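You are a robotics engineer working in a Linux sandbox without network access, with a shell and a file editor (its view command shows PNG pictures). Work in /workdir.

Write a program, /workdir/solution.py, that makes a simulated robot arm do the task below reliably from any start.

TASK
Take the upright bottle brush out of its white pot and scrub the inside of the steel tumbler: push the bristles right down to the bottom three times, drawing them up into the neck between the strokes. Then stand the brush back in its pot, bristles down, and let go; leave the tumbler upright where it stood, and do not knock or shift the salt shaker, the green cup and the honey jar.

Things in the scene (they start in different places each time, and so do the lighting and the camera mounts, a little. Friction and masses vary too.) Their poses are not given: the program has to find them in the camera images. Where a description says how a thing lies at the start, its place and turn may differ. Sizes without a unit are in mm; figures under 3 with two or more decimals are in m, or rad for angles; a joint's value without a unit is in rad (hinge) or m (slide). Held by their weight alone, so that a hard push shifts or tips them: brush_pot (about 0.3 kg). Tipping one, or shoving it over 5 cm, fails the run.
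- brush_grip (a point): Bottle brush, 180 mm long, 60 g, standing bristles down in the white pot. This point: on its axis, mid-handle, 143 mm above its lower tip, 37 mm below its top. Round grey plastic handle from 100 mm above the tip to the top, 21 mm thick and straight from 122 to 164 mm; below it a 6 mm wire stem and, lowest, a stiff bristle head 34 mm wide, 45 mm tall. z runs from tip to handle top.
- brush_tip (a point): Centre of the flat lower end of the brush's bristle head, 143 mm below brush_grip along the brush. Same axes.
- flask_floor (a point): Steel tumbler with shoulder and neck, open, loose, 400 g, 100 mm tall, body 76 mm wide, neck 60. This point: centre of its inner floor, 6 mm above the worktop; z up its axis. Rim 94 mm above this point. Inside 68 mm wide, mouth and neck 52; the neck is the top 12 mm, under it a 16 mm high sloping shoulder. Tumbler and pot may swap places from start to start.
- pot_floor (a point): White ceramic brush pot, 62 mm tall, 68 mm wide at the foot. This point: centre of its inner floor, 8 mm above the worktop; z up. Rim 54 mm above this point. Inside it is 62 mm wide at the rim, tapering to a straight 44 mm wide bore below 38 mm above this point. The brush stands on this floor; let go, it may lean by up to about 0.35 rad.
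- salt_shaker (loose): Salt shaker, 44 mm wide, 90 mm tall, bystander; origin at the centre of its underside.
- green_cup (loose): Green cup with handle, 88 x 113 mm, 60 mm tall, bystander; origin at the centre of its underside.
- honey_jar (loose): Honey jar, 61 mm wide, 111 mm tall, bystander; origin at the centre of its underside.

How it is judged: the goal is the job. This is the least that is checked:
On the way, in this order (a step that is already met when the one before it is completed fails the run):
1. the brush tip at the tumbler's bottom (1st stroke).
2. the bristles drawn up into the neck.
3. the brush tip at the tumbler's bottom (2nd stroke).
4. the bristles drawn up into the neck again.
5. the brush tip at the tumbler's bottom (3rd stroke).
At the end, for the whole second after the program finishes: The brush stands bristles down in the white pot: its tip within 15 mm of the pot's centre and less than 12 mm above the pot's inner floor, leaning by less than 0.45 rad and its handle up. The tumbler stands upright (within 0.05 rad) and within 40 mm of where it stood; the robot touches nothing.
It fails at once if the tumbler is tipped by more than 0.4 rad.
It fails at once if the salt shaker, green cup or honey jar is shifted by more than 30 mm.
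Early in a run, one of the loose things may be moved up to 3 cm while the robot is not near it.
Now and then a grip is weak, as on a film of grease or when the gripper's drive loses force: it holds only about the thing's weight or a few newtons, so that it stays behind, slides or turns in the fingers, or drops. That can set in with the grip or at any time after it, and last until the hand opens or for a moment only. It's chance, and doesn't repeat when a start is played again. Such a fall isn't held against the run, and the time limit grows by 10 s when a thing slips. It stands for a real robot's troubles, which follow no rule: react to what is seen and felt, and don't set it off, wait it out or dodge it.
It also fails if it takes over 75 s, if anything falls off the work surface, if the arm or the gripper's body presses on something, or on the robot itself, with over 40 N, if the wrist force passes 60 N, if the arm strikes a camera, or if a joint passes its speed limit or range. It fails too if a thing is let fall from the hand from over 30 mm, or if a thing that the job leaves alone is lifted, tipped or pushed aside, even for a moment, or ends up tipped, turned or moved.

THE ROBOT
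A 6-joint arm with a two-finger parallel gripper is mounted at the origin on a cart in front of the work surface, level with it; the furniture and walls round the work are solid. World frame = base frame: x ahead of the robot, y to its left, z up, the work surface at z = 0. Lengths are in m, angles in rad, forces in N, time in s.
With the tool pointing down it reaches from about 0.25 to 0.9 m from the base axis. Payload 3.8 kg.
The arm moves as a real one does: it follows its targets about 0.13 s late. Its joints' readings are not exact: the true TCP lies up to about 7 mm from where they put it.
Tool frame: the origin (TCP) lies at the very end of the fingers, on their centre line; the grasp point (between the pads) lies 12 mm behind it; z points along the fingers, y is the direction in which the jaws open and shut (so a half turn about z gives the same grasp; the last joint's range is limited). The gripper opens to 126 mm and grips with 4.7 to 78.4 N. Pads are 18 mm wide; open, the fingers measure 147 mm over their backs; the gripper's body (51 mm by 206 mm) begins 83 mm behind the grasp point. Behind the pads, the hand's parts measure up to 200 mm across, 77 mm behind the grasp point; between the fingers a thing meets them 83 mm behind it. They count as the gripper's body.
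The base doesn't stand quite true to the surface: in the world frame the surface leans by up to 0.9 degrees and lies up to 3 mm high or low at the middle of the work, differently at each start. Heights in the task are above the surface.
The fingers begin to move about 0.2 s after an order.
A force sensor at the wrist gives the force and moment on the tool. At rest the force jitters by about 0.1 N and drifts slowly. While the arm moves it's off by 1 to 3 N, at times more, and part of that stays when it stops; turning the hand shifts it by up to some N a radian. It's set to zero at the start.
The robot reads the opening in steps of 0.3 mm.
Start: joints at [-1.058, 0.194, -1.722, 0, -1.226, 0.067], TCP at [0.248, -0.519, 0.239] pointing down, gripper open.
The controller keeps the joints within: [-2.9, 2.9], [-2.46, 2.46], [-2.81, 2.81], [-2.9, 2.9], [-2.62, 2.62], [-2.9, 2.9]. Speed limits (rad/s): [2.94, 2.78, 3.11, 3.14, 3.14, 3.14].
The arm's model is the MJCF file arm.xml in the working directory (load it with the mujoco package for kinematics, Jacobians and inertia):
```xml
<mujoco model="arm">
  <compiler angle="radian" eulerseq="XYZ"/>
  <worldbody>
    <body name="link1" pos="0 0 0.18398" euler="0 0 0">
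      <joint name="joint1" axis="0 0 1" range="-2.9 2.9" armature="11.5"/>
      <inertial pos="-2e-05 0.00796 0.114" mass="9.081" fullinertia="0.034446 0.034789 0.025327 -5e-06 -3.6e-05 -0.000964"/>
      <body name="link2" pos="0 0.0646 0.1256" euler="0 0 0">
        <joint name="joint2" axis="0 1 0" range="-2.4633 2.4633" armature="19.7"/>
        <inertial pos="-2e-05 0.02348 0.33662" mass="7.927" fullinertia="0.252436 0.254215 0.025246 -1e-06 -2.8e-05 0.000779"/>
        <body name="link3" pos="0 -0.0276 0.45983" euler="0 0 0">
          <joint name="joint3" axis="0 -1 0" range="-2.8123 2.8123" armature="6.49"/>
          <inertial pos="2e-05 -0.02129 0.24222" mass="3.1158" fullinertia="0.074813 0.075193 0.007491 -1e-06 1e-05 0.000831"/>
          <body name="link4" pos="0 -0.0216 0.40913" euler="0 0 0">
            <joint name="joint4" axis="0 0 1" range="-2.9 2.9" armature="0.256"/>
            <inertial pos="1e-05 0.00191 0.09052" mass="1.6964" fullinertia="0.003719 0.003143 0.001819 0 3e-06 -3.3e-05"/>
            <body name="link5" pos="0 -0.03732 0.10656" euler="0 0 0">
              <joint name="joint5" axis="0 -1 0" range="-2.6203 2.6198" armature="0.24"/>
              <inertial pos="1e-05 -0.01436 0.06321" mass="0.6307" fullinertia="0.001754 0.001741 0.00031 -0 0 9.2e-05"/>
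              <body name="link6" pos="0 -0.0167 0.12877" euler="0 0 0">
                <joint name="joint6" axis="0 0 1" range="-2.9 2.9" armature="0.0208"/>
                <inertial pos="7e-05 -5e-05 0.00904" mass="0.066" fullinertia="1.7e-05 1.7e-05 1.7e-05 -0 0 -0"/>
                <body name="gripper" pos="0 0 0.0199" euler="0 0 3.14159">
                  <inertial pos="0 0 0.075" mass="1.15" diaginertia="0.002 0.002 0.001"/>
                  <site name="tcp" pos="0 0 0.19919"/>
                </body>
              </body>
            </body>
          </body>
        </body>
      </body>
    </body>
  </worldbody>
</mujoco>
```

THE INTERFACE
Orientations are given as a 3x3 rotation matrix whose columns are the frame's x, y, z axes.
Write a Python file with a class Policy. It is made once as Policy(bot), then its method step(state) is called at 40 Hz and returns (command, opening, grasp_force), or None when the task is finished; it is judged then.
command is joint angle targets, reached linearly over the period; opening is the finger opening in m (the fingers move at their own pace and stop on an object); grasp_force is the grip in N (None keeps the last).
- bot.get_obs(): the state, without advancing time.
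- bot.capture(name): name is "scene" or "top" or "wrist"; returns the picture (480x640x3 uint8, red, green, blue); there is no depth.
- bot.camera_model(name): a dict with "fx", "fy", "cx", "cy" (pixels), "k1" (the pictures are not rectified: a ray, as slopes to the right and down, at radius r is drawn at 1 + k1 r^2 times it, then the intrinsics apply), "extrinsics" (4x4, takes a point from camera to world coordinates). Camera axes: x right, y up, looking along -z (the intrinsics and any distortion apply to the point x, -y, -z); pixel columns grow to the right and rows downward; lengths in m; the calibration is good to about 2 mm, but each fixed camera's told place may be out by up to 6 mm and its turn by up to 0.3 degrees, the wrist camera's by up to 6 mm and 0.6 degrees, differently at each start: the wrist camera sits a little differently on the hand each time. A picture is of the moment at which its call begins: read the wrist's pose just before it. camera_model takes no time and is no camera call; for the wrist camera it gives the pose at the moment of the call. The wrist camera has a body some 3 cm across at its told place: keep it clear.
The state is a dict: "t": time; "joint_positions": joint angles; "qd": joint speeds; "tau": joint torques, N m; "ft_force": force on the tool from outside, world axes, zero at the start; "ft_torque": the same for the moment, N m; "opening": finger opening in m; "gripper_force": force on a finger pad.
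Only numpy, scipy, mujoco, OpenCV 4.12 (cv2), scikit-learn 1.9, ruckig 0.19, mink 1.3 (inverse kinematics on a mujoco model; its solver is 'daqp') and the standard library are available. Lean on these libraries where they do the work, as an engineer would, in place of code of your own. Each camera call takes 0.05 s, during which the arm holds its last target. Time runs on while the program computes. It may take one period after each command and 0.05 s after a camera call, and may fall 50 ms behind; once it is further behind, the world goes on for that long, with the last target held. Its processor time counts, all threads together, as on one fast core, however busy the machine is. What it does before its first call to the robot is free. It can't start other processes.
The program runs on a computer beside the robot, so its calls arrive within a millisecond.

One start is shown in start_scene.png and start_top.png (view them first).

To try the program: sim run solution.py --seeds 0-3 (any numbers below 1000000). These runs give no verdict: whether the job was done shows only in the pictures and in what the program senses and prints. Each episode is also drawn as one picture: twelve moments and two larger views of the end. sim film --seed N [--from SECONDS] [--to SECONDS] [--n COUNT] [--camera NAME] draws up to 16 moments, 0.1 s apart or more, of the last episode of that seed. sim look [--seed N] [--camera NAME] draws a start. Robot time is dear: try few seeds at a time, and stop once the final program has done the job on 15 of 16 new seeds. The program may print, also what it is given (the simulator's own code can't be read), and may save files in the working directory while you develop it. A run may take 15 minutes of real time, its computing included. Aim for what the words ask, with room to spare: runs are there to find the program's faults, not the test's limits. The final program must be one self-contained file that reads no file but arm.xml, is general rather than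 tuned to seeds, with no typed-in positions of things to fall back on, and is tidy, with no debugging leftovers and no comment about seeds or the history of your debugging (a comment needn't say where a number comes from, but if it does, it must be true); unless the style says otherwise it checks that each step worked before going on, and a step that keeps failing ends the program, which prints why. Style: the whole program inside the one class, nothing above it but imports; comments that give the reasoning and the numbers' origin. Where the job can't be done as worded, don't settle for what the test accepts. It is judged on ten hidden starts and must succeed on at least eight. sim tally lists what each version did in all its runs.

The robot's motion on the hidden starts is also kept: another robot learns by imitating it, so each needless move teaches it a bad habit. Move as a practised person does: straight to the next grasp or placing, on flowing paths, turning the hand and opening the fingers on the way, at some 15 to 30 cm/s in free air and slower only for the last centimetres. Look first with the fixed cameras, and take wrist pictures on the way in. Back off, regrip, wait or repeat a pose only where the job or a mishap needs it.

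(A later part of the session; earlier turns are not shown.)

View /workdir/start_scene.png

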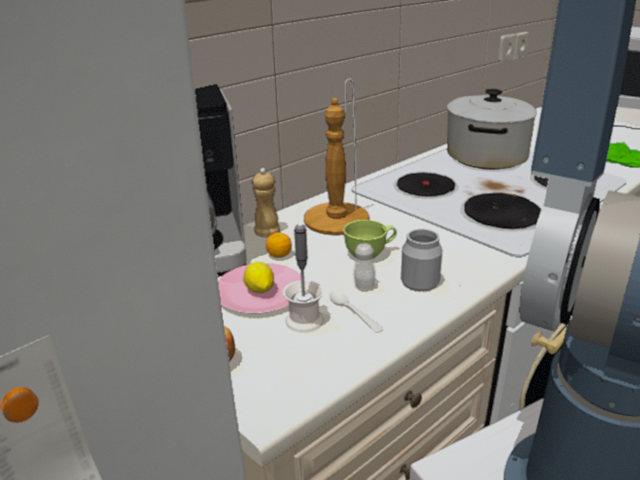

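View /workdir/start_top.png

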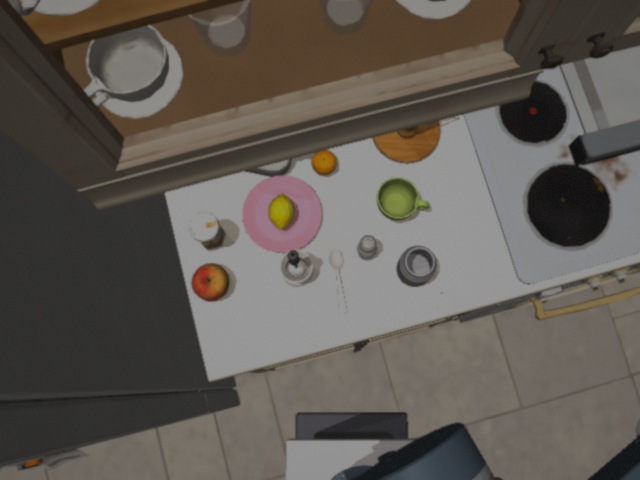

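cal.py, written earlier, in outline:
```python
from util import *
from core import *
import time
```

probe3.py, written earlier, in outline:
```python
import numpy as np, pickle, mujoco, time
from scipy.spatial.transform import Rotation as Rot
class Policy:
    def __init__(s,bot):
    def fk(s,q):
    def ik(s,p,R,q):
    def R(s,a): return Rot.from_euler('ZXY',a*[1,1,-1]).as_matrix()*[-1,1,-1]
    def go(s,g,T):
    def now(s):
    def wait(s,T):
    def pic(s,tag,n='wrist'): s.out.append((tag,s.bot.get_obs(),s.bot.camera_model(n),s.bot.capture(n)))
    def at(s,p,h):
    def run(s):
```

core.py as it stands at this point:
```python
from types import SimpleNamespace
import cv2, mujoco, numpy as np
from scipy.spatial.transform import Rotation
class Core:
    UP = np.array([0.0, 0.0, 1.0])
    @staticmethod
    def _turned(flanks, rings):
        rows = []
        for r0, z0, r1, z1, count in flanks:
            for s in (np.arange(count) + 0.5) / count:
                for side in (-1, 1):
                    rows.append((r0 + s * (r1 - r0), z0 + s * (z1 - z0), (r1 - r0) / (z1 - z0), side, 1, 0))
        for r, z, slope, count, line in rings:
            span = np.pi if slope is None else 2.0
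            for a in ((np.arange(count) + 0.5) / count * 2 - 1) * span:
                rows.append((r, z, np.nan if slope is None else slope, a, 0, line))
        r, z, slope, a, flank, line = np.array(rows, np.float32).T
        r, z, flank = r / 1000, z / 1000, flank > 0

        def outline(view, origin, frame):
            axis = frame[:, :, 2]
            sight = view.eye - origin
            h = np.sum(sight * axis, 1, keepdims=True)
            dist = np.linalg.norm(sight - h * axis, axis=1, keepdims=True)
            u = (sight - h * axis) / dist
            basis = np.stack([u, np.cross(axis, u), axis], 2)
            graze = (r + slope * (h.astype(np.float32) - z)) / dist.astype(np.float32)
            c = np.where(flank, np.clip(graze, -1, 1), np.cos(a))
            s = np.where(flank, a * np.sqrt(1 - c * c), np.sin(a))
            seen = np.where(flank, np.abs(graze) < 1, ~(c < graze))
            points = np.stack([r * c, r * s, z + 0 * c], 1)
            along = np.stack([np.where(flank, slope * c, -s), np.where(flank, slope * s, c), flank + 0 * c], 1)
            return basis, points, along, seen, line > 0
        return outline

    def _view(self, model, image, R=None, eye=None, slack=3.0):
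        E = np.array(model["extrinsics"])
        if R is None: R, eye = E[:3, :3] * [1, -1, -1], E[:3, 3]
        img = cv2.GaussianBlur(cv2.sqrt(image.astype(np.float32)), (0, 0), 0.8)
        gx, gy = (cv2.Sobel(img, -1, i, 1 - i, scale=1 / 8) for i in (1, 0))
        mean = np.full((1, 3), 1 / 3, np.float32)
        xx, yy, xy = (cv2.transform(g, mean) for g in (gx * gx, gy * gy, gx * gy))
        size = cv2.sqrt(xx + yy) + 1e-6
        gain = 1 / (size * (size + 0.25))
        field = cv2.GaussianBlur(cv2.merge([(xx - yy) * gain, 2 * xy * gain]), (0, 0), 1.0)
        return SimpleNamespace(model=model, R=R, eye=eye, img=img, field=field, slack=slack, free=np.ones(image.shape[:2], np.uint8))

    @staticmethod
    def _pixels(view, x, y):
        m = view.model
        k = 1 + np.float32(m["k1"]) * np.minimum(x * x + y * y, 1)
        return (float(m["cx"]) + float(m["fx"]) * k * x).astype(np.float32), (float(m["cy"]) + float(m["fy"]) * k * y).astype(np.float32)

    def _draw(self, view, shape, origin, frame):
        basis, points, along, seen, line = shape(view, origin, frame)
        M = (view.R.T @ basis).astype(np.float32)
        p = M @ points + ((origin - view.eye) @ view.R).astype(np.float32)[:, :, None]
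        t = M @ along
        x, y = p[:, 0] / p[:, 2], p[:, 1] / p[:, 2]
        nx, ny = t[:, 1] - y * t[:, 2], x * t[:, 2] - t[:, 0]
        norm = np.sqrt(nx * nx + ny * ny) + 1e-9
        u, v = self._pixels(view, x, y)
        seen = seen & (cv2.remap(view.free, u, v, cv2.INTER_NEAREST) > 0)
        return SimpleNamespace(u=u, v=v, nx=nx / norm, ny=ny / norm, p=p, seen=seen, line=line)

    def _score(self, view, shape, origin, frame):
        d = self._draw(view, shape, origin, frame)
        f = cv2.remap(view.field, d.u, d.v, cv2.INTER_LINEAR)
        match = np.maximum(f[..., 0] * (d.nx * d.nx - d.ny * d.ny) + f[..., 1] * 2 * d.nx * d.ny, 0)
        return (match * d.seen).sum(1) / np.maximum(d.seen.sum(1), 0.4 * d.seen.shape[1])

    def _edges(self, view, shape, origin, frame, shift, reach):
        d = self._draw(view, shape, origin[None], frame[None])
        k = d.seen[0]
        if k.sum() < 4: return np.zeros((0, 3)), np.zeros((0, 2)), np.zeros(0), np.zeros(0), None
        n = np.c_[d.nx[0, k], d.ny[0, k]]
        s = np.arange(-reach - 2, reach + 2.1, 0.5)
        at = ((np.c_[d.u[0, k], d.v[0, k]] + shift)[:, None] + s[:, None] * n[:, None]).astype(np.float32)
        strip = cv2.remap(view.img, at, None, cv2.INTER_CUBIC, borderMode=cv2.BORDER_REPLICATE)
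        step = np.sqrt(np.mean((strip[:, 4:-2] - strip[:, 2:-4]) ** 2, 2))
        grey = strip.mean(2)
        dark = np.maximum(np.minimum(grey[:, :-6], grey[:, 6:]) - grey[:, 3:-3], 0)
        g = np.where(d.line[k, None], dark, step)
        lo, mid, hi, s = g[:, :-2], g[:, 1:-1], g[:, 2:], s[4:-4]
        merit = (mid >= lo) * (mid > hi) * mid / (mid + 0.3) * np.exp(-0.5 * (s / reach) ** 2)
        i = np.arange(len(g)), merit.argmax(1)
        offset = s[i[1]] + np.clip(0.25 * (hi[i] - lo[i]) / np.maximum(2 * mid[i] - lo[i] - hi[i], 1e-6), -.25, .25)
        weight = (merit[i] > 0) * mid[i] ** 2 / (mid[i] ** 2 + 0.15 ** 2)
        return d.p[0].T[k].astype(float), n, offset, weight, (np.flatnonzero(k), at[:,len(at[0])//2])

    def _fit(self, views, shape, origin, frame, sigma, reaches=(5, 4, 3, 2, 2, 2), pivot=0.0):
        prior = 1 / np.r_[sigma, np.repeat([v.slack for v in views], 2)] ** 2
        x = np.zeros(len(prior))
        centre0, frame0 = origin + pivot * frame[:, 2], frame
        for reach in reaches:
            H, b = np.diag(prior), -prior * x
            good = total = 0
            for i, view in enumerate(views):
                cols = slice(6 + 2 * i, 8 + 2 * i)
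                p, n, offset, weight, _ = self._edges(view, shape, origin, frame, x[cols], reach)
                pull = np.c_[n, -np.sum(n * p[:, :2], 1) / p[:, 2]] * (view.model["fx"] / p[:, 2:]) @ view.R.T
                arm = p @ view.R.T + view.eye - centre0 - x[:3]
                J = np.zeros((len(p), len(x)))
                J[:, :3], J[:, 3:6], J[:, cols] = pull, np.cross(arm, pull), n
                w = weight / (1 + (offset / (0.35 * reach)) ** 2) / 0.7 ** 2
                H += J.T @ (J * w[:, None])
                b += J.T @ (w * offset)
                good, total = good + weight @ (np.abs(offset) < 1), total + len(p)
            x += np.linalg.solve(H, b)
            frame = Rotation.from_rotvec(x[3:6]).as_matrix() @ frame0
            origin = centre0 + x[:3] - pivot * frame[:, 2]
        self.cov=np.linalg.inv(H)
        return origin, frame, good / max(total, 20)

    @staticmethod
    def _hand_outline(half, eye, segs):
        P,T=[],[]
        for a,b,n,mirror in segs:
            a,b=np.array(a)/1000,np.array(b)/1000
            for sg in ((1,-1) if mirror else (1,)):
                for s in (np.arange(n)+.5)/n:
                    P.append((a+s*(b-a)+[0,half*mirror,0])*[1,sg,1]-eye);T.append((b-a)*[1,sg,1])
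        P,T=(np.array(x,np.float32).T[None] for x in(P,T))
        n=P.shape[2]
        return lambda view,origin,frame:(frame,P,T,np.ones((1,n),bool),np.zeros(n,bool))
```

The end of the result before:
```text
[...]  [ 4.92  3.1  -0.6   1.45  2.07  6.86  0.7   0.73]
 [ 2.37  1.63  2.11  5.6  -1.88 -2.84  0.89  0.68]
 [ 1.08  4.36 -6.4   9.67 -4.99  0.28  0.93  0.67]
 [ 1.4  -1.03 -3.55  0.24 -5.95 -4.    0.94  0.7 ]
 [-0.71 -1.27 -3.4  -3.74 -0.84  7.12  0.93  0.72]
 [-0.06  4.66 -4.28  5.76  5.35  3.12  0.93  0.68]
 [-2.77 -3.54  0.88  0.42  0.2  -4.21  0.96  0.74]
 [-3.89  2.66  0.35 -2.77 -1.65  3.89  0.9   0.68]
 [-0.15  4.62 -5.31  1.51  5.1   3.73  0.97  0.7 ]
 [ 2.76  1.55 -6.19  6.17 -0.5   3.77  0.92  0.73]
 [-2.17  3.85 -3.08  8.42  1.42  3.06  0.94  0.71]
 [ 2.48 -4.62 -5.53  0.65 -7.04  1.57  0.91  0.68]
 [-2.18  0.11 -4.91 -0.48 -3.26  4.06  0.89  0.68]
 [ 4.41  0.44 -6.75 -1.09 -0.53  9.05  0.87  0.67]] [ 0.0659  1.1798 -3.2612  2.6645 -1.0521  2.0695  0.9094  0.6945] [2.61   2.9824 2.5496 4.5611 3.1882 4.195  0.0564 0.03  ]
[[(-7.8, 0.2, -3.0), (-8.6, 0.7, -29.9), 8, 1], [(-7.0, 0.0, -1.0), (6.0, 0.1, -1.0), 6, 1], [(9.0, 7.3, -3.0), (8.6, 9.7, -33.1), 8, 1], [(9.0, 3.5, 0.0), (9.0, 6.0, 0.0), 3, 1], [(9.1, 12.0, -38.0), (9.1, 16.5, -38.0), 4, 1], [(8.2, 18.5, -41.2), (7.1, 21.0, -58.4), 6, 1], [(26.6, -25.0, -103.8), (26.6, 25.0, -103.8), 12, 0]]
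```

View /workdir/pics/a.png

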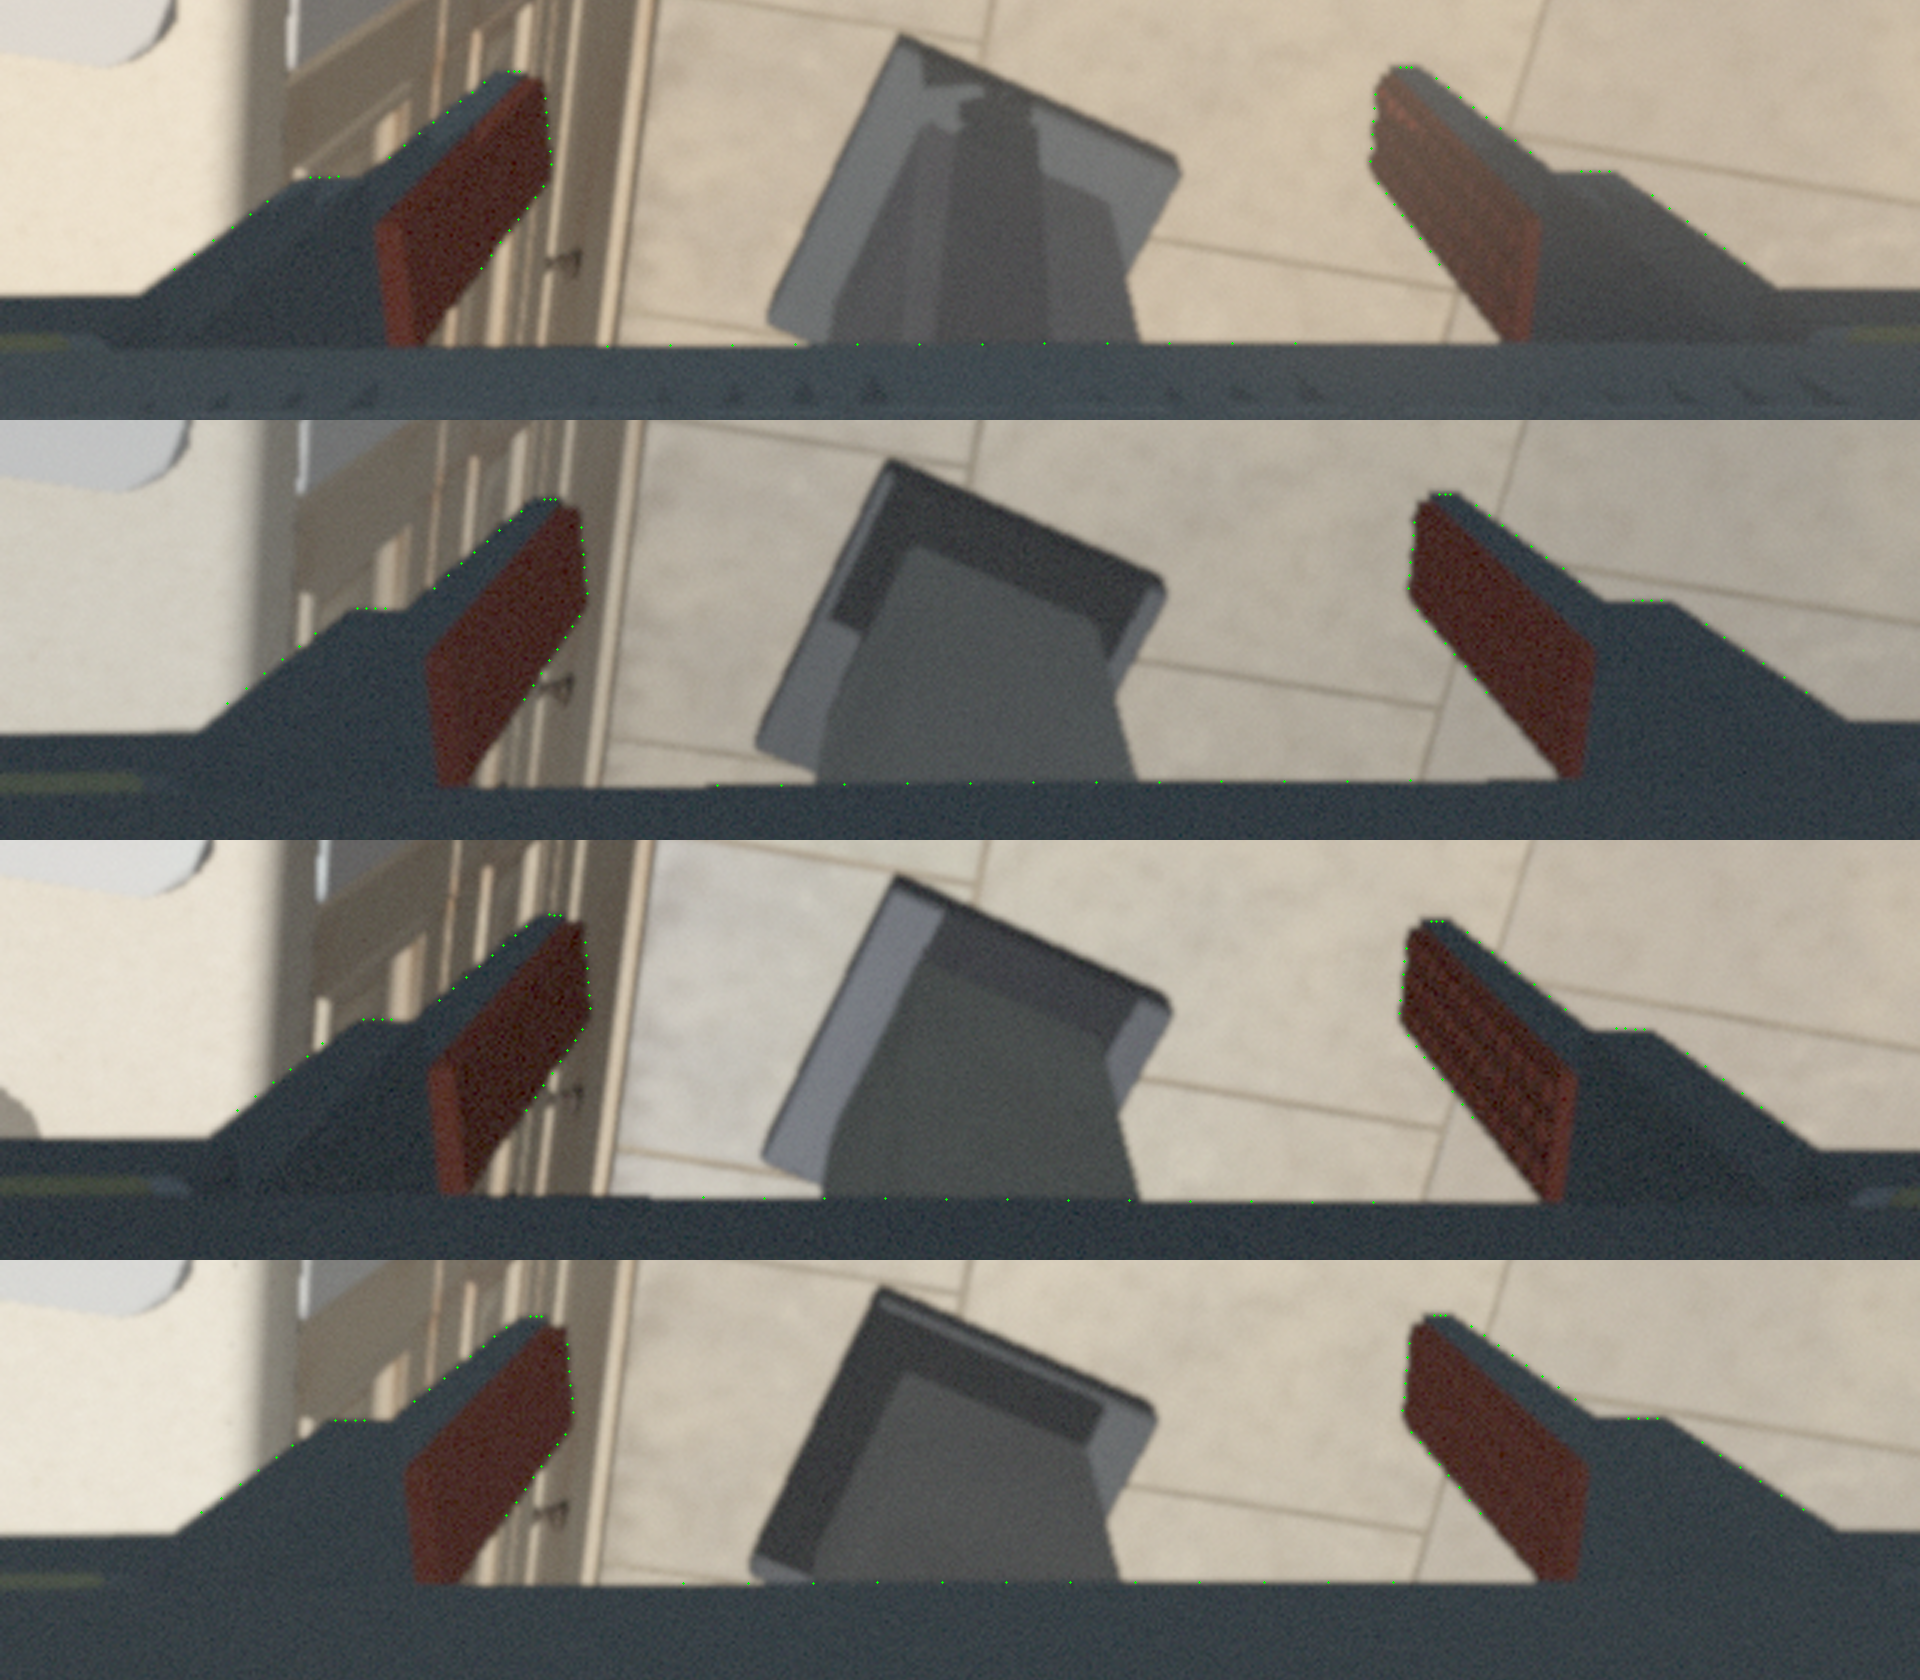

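```bash
cd /workdir; cat > cal3.py <<'E'
from cal import *
from probe3 import Policy
P=Policy(None)
o,l=pickle.load(open('data/m.pkl','rb'));O={x[0]:x for x in o}
segs=[[(-7.8, 0.2, -3.0), (-8.6, 0.7, -29.9), 8, 1], [(-7.0, 0.0, -1.0), (6.0, 0.1, -1.0), 6, 1], [(9.0, 7.3, -3.0), (8.6, 9.7, -33.1), 8, 1], [(9.0, 3.5, 0.0), (9.0, 6.0, 0.0), 3, 1], [(9.1, 12.0, -38.0), (9.1, 16.5, -38.0), 4, 1], [(8.2, 18.5, -41.2), (7.1, 21.0, -58.4), 6, 1], [(26.6, -25.0, -103.8), (26.6, 25.0, -103.8), 12, 0]]
g=np.arange(-.007,.0071,.001);G=np.stack(np.meshgrid(g,g,g[::2]),-1).reshape(-1,3)
for k in ('wrist','a1','a3','g0','end'):
    x=O[k];v=C._view(x[2],x[3],R,eye,.01);h=x[1]['opening']/2
    s0=C._hand_outline(h,eye,segs[:6]);s1=C._hand_outline(h,eye,segs)
    oo=eye+G[C._score(v,s0,eye+G,np.eye(3)[None]).argmax()]
    oo,F,q=C._fit([v],s0,oo,np.eye(3),[.003]*3+[.005]*3,(3,2,2))
    oo,F,q=C._fit([v],s1,oo,F,[.003]*3+[.005]*3,(8,5,3,2,2))
    print(k,(oo-eye)*1000,Rotation.from_matrix(F).as_rotvec()*1000,q)
    if k=='wrist':Rm=F.T@R;em=eye-F.T@(oo-eye)
def W(k):
    x=O[k];p,Q=P.fk(x[1]['joint_positions']);v=C._view(x[2],x[3],Q@Rm,p+Q@em,.5);v.free[362:]=0;v.p,v.Q=p,Q;return v
TUM=C._turned([(38,4,38,72,8),(38,72,30,88,2)],[(30,100,None,24,0),(26,100,None,24,0),(38,72,-.5,14,0),(37,2,0,12,0)])
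POT=C._turned([(26,14,26,40,3)],[(34,62,None,24,0),(31,62,None,24,0),(34,3,0,12,0)])
BR=C._turned([(17,12,17,35,3),(3,50,3,96,7),(6,102,10,120,4),(10.5,124,10.5,162,7),(10.5,166,7,178,2)],[(13,2,.4,8,0),(3,45,0,3,0),(10.5,121,0,10,1),(10.5,165,0,10,1)])
ims=[];I3=np.eye(3)
g=np.arange(-.02,.02,.002);G=np.stack(np.meshgrid(g,g,[0]),-1).reshape(-1,3)
for name,sh,b,ks in(('tum',TUM,[.408,.18,0],['t1','t2']),('pot',POT,[.516,-.188,0],['a1','a2','a3','end']),('br',BR,[.516,-.188,.008],['a2','a3','g0','g1','end'])):
  for k in ks:
    v=W(k);b0=b+G[C._score(v,sh,b+G,I3[None]).argmax()]
    oo,F,q=C._fit([v],sh,b0,I3,[.01]*3+[.05 if name=='br' else .01]*3,pivot=.1)
    print(name,k,oo*1000,F[:,2],q,np.sqrt(np.diag(C.cov))[:5]*1000)
    if k in('t1','a3'):
        u=int(C._draw(v,sh,oo[None],F[None]).u.mean());ims.append(ov(v,O[k][3],sh,oo,F,5)[300:1850,(u-55)*5:(u+55)*5])
v=W('g1');tip=v.Q.T@(np.array([.516,-.188,.008])-v.p);Fh=v.Q.T
for k in('g1','l1','t1','t2','p1'):
    v=W(k);oo,F,q=C._fit([v],BR,v.p+v.Q@tip,v.Q@Fh,[.005]*3+[.05]*3,(8,6,5,4,3,2,2),pivot=.14)
    print(k,v.Q.T@(oo-v.p)*1000,v.Q.T@(oo+.143*F[:,2]-v.p)*1000,v.Q.T@F[:,2],q)
    if k=='t1':ims.append(ov(v,O[k][3],BR,oo,F,5)[300:1850,280*5:380*5])
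save('a',np.hstack(ims))
E
python cal3.py
```

View /workdir/pics/a.png

```text
wrist [ 1.2938  2.4515 -4.6783] [ 8.1279 -1.7328  1.7179] 0.9473953
a1 [ 1.1517  1.1878 -4.3452] [ 3.8726 -2.6333 -1.9896] 0.74410224
a3 [ 1.1264  1.3198 -4.395 ] [ 5.5622 -2.4602 -3.2202] 0.80647165
g0 [ 1.2543  1.4459 -4.504 ] [ 5.4653 -2.8864 -2.3103] 0.7673085
end [ 1.0307  1.1776 -4.3019] [ 4.514  -2.1944 -2.7776] 0.7463047
Traceback (most recent call last):
  File "/workdir/cal3.py", line 24, in <module>
    v=W(k);b0=b+G[C._score(v,sh,b+G,I3[None]).argmax()]
                  ~~~~~~~~^^^^^^^^^^^^^^^^^^^
  File "/workdir/core.py", line 67, in _score
    d = self._draw(view, shape, origin, frame)
  File "/workdir/core.py", line 55, in _draw
    basis, points, along, seen, line = shape(view, origin, frame)
                                       ~~~~~^^^^^^^^^^^^^^^^^^^^^
  File "/workdir/core.py", line 26, in outline
    basis = np.stack([u, np.cross(axis, u), axis], 2)
ValueError: all input arrays must have the same shape
```

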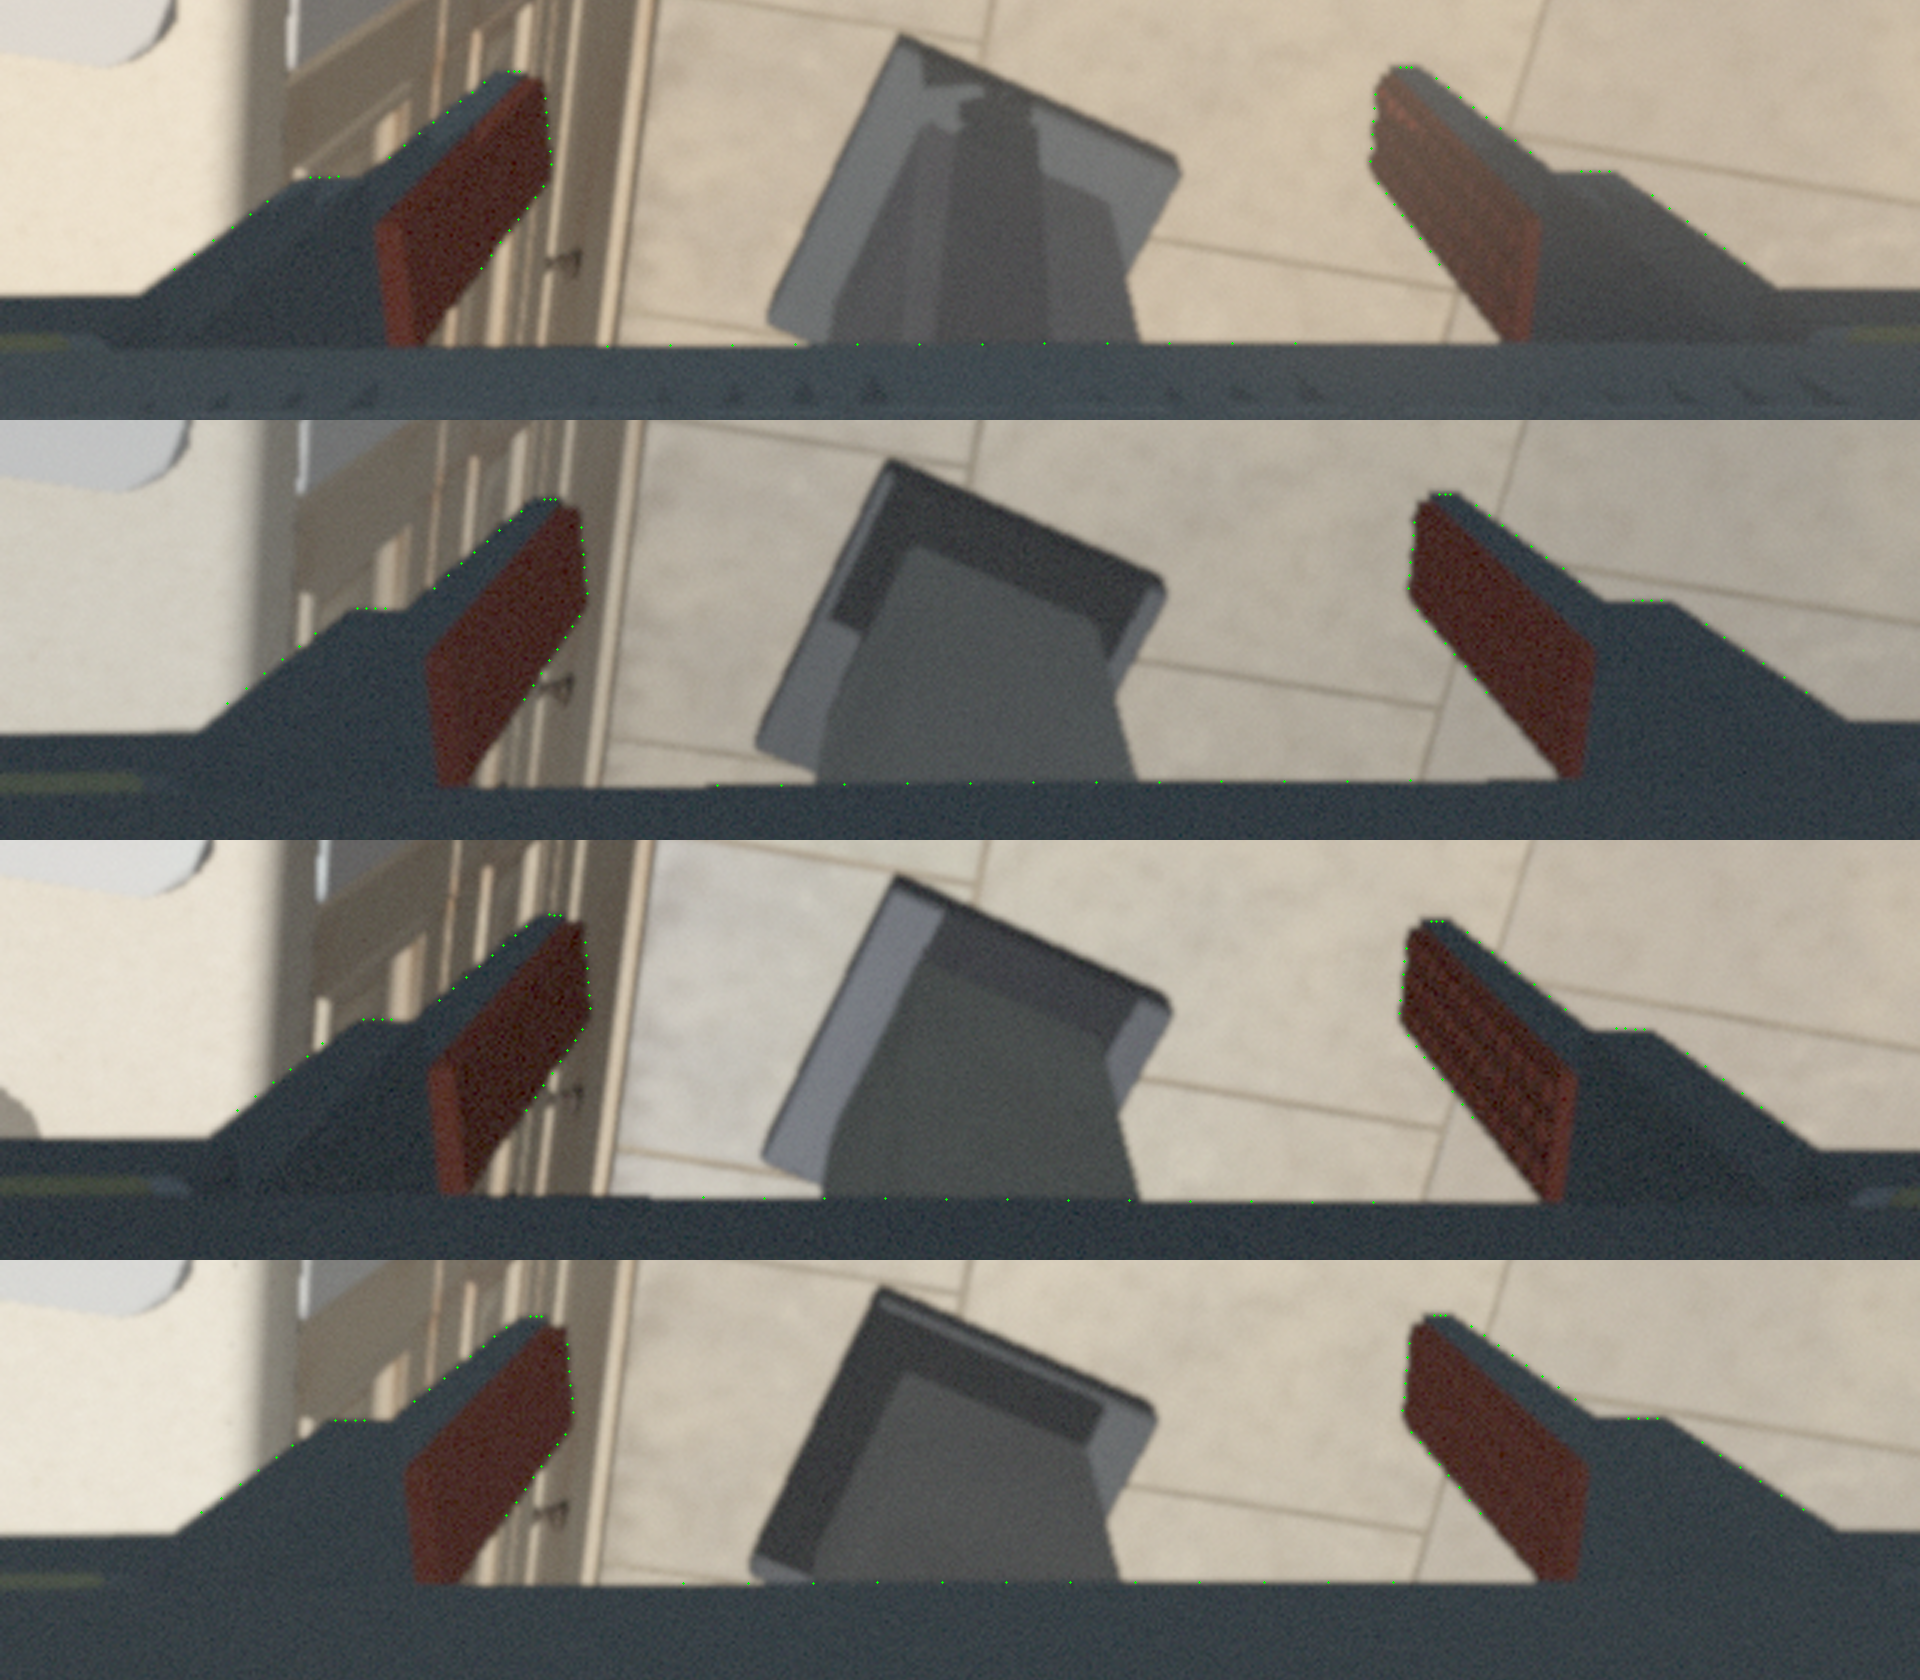

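```bash
cd /workdir; sed -i 's/axis = frame\[:, :, 2\]/axis = np.broadcast_to(frame[:, :, 2], origin.shape)/' core.py; python cal3.py
```

View /workdir/pics/a.png

```text
wrist [ 1.2938  2.4515 -4.6783] [ 8.1279 -1.7328  1.7179] 0.9473953
a1 [ 1.1517  1.1878 -4.3452] [ 3.8726 -2.6333 -1.9896] 0.74410224
a3 [ 1.1264  1.3198 -4.395 ] [ 5.5622 -2.4602 -3.2202] 0.80647165
g0 [ 1.2543  1.4459 -4.504 ] [ 5.4653 -2.8864 -2.3103] 0.7673085
end [ 1.0307  1.1776 -4.3019] [ 4.514  -2.1944 -2.7776] 0.7463047
tum t1 [414.9927 188.5418  -5.2395] [-0.0224  0.0038  0.9997] 0.8952836 [0.3914 0.5368 0.7577 4.2908 3.218 ]
tum t2 [415.7826 189.9039  -5.2015] [-0.0181  0.0046  0.9998] 0.5608556 [0.4431 0.5196 0.8644 4.2518 3.4743]
pot a1 [ 518.7833 -184.95     -1.6369] [-0.0146  0.0018  0.9999] 0.6139743 [0.9415 0.7728 1.3102 6.5716 6.2841]
pot a2 [ 519.2873 -185.4862   -0.3596] [-0.0185  0.0009  0.9998] 0.62258786 [0.6543 0.5114 0.9522 6.1573 5.3916]
pot a3 [ 519.2522 -185.1258    0.0319] [-0.0202 -0.0037  0.9998] 0.68154037 [0.6002 0.4822 0.9173 6.5664 5.1482]
pot end [ 519.1265 -184.6983   -0.1031] [-0.0195 -0.0105  0.9998] 0.6992649 [0.6151 0.4794 0.9482 6.2559 5.3057]
br a2 [ 515.6687 -185.5643    3.046 ] [0.0335 0.0054 0.9994] 0.6553316 [ 1.5573  0.4382  1.9931  3.4677 11.1729]
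br a3 [ 509.5713 -185.322     4.6438] [ 0.0897 -0.0005  0.996 ] 0.6306653 [ 1.4066  0.3637  1.661   4.4769 12.4332]
br g0 [ 518.2444 -185.5482    2.6077] [ 0.0175 -0.0004  0.9998] 0.6050253 [0.887  0.2683 0.9923 2.175  7.4861]
br g1 [ 518.3982 -186.7978    4.2406] [ 0.0029 -0.0105  0.9999] 0.633655 [0.8836 0.2659 1.0001 1.9499 6.9665]
br end [ 518.0124 -186.7327    4.0026] [ 0.0532 -0.0103  0.9985] 0.57525027 [ 1.4623  0.3677  1.6585  3.6052 10.1496]
g1 [ 70.7712   1.2924 116.3798] [-0.5242 -0.2026 -7.5707] [-0.4986 -0.0105 -0.8668] 0.6335445
l1 [ 69.4983   1.3366 117.6741] [-0.6871 -0.1569 -6.9082] [-0.4908 -0.0104 -0.8712] 0.64554787
t1 [ 68.2716   1.4136 116.9179] [-0.1414 -0.1891 -8.6452] [-0.4784 -0.0112 -0.8781] 0.6360813
t2 [ 68.5802   1.2549 115.4985] [  0.2551  -0.2151 -10.1141] [-0.4778 -0.0103 -0.8784] 0.6717128
p1 [ 71.6725   1.2089 116.1895] [-0.7967 -0.175  -7.0797] [-0.5068 -0.0097 -0.862 ] 0.6159381
```

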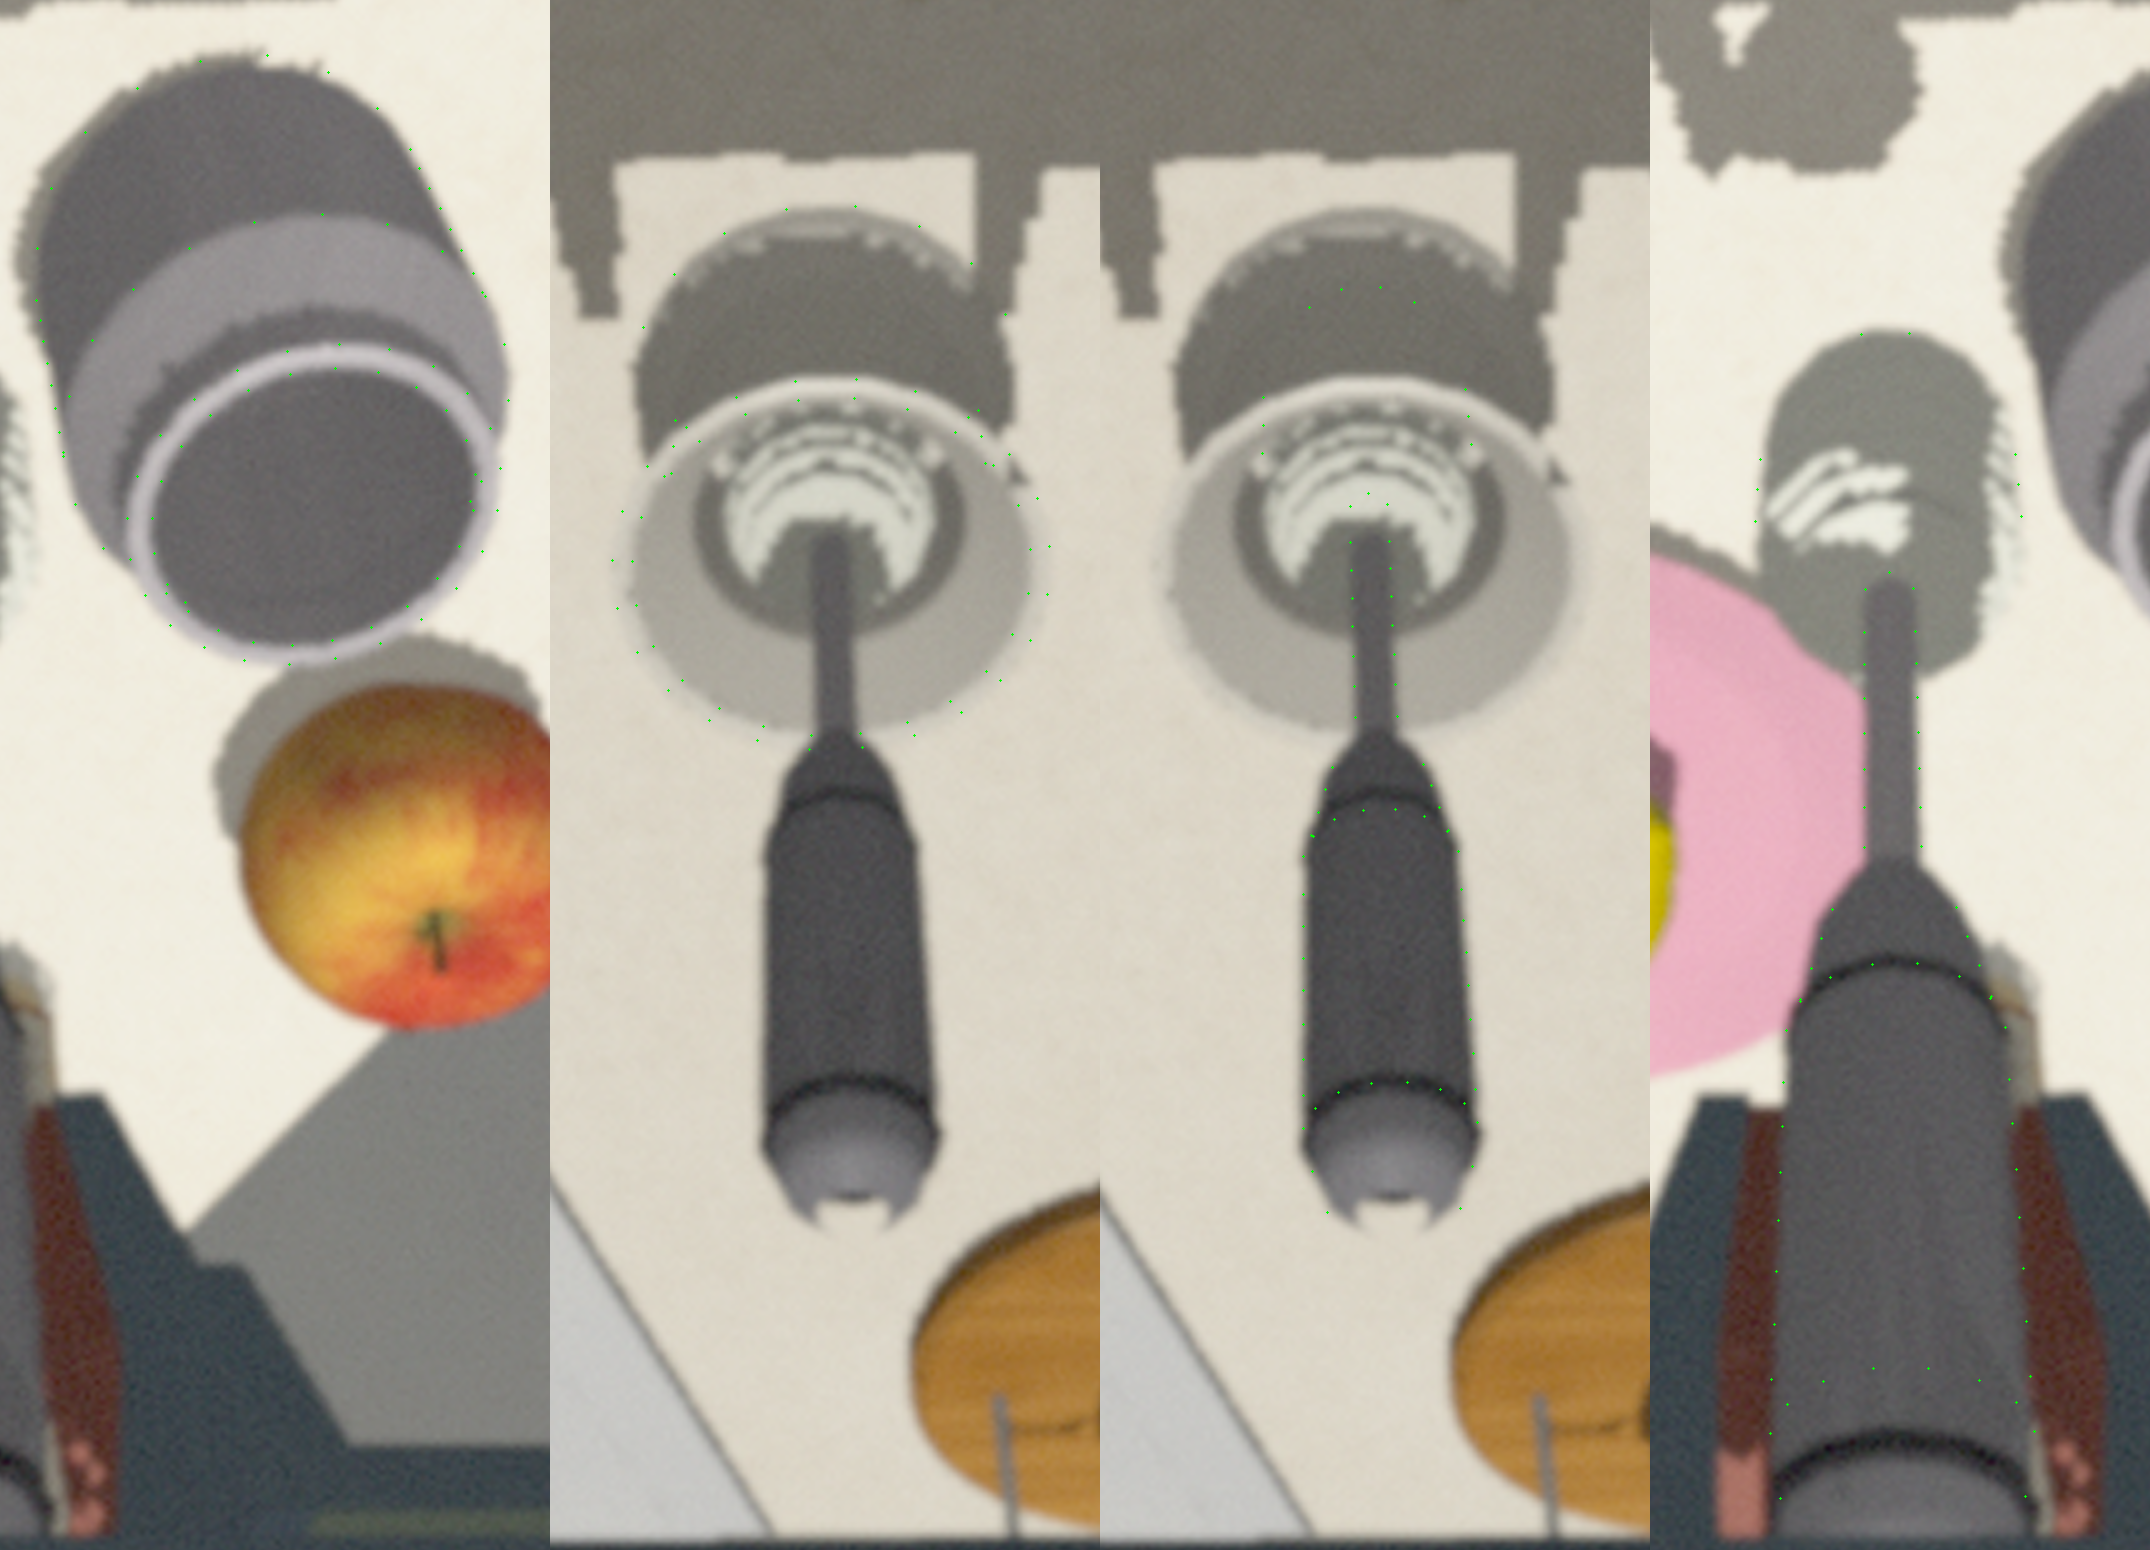

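```bash
cd /workdir; cat > cal4.py <<'E'
exec(open('cal3.py').read().split("ims=[];I3")[0].replace("print(k,","(k,"))
# unwrap picture along the brush axis
ims=[]
for k in ('a1','a2','a3','g0'):
    v=W(k);b=np.array([.5192,-.1854,.0078]);A=np.array([-.012,0,1.]);u=v.eye-b;u-=(u@A)*A;u/=np.linalg.norm(u)
    for r,lo,hi in((.0105,.112,.13),(.0105,.155,.175),(.003,.035,.055)):
        z=np.arange(lo,hi,.0002);p=(b+z[:,None]*A+r*u-v.eye)@v.R;uu,vv=C._pixels(v,p[:,0]/p[:,2],p[:,1]/p[:,2])
        g=cv2.remap(v.img,uu[None],vv[None],cv2.INTER_CUBIC)[0].mean(1)
        if r>.01: i=(g[8:-8]-np.minimum(g[:-16],g[16:])).argmin()+8
        else: i=np.abs(np.diff(g)).argmax()
        print(k,r,round(z[i]*1000,1),end=' | ')
    print()
# side silhouette from the scene view
v=C._view(O['ts'][2],O['ts'][3]);p,Q=P.fk(O['ts'][1]['joint_positions']);b=p+Q@[.071,0,.112]
w=np.cross([0,0,1],v.eye-b);w/=np.linalg.norm(w)
Z,Y=np.meshgrid(np.arange(.2,-.02,-.0002),np.arange(-.04,.04,.0002),indexing='ij')
uv=proj(O['ts'][2],b+Z[...,None]*[0,0,1]+Y[...,None]*w).astype(np.float32)
I=cv2.remap(O['ts'][3],uv,None,cv2.INTER_CUBIC);I[::50,::4]=(255,0,0);I[::4,::50]=(255,0,0);save('a',I)
E
python cal4.py
```

View /workdir/pics/a.png

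```text
a1 0.0105 118.6 | a1 0.0105 168.8 | a1 0.003 39.8 | 
a2 0.0105 118.0 | a2 0.0105 168.4 | a2 0.003 39.4 | 
a3 0.0105 118.4 | a3 0.0105 168.2 | a3 0.003 42.2 | 
g0 0.0105 118.6 | g0 0.0105 168.6 | g0 0.003 40.0 |
```

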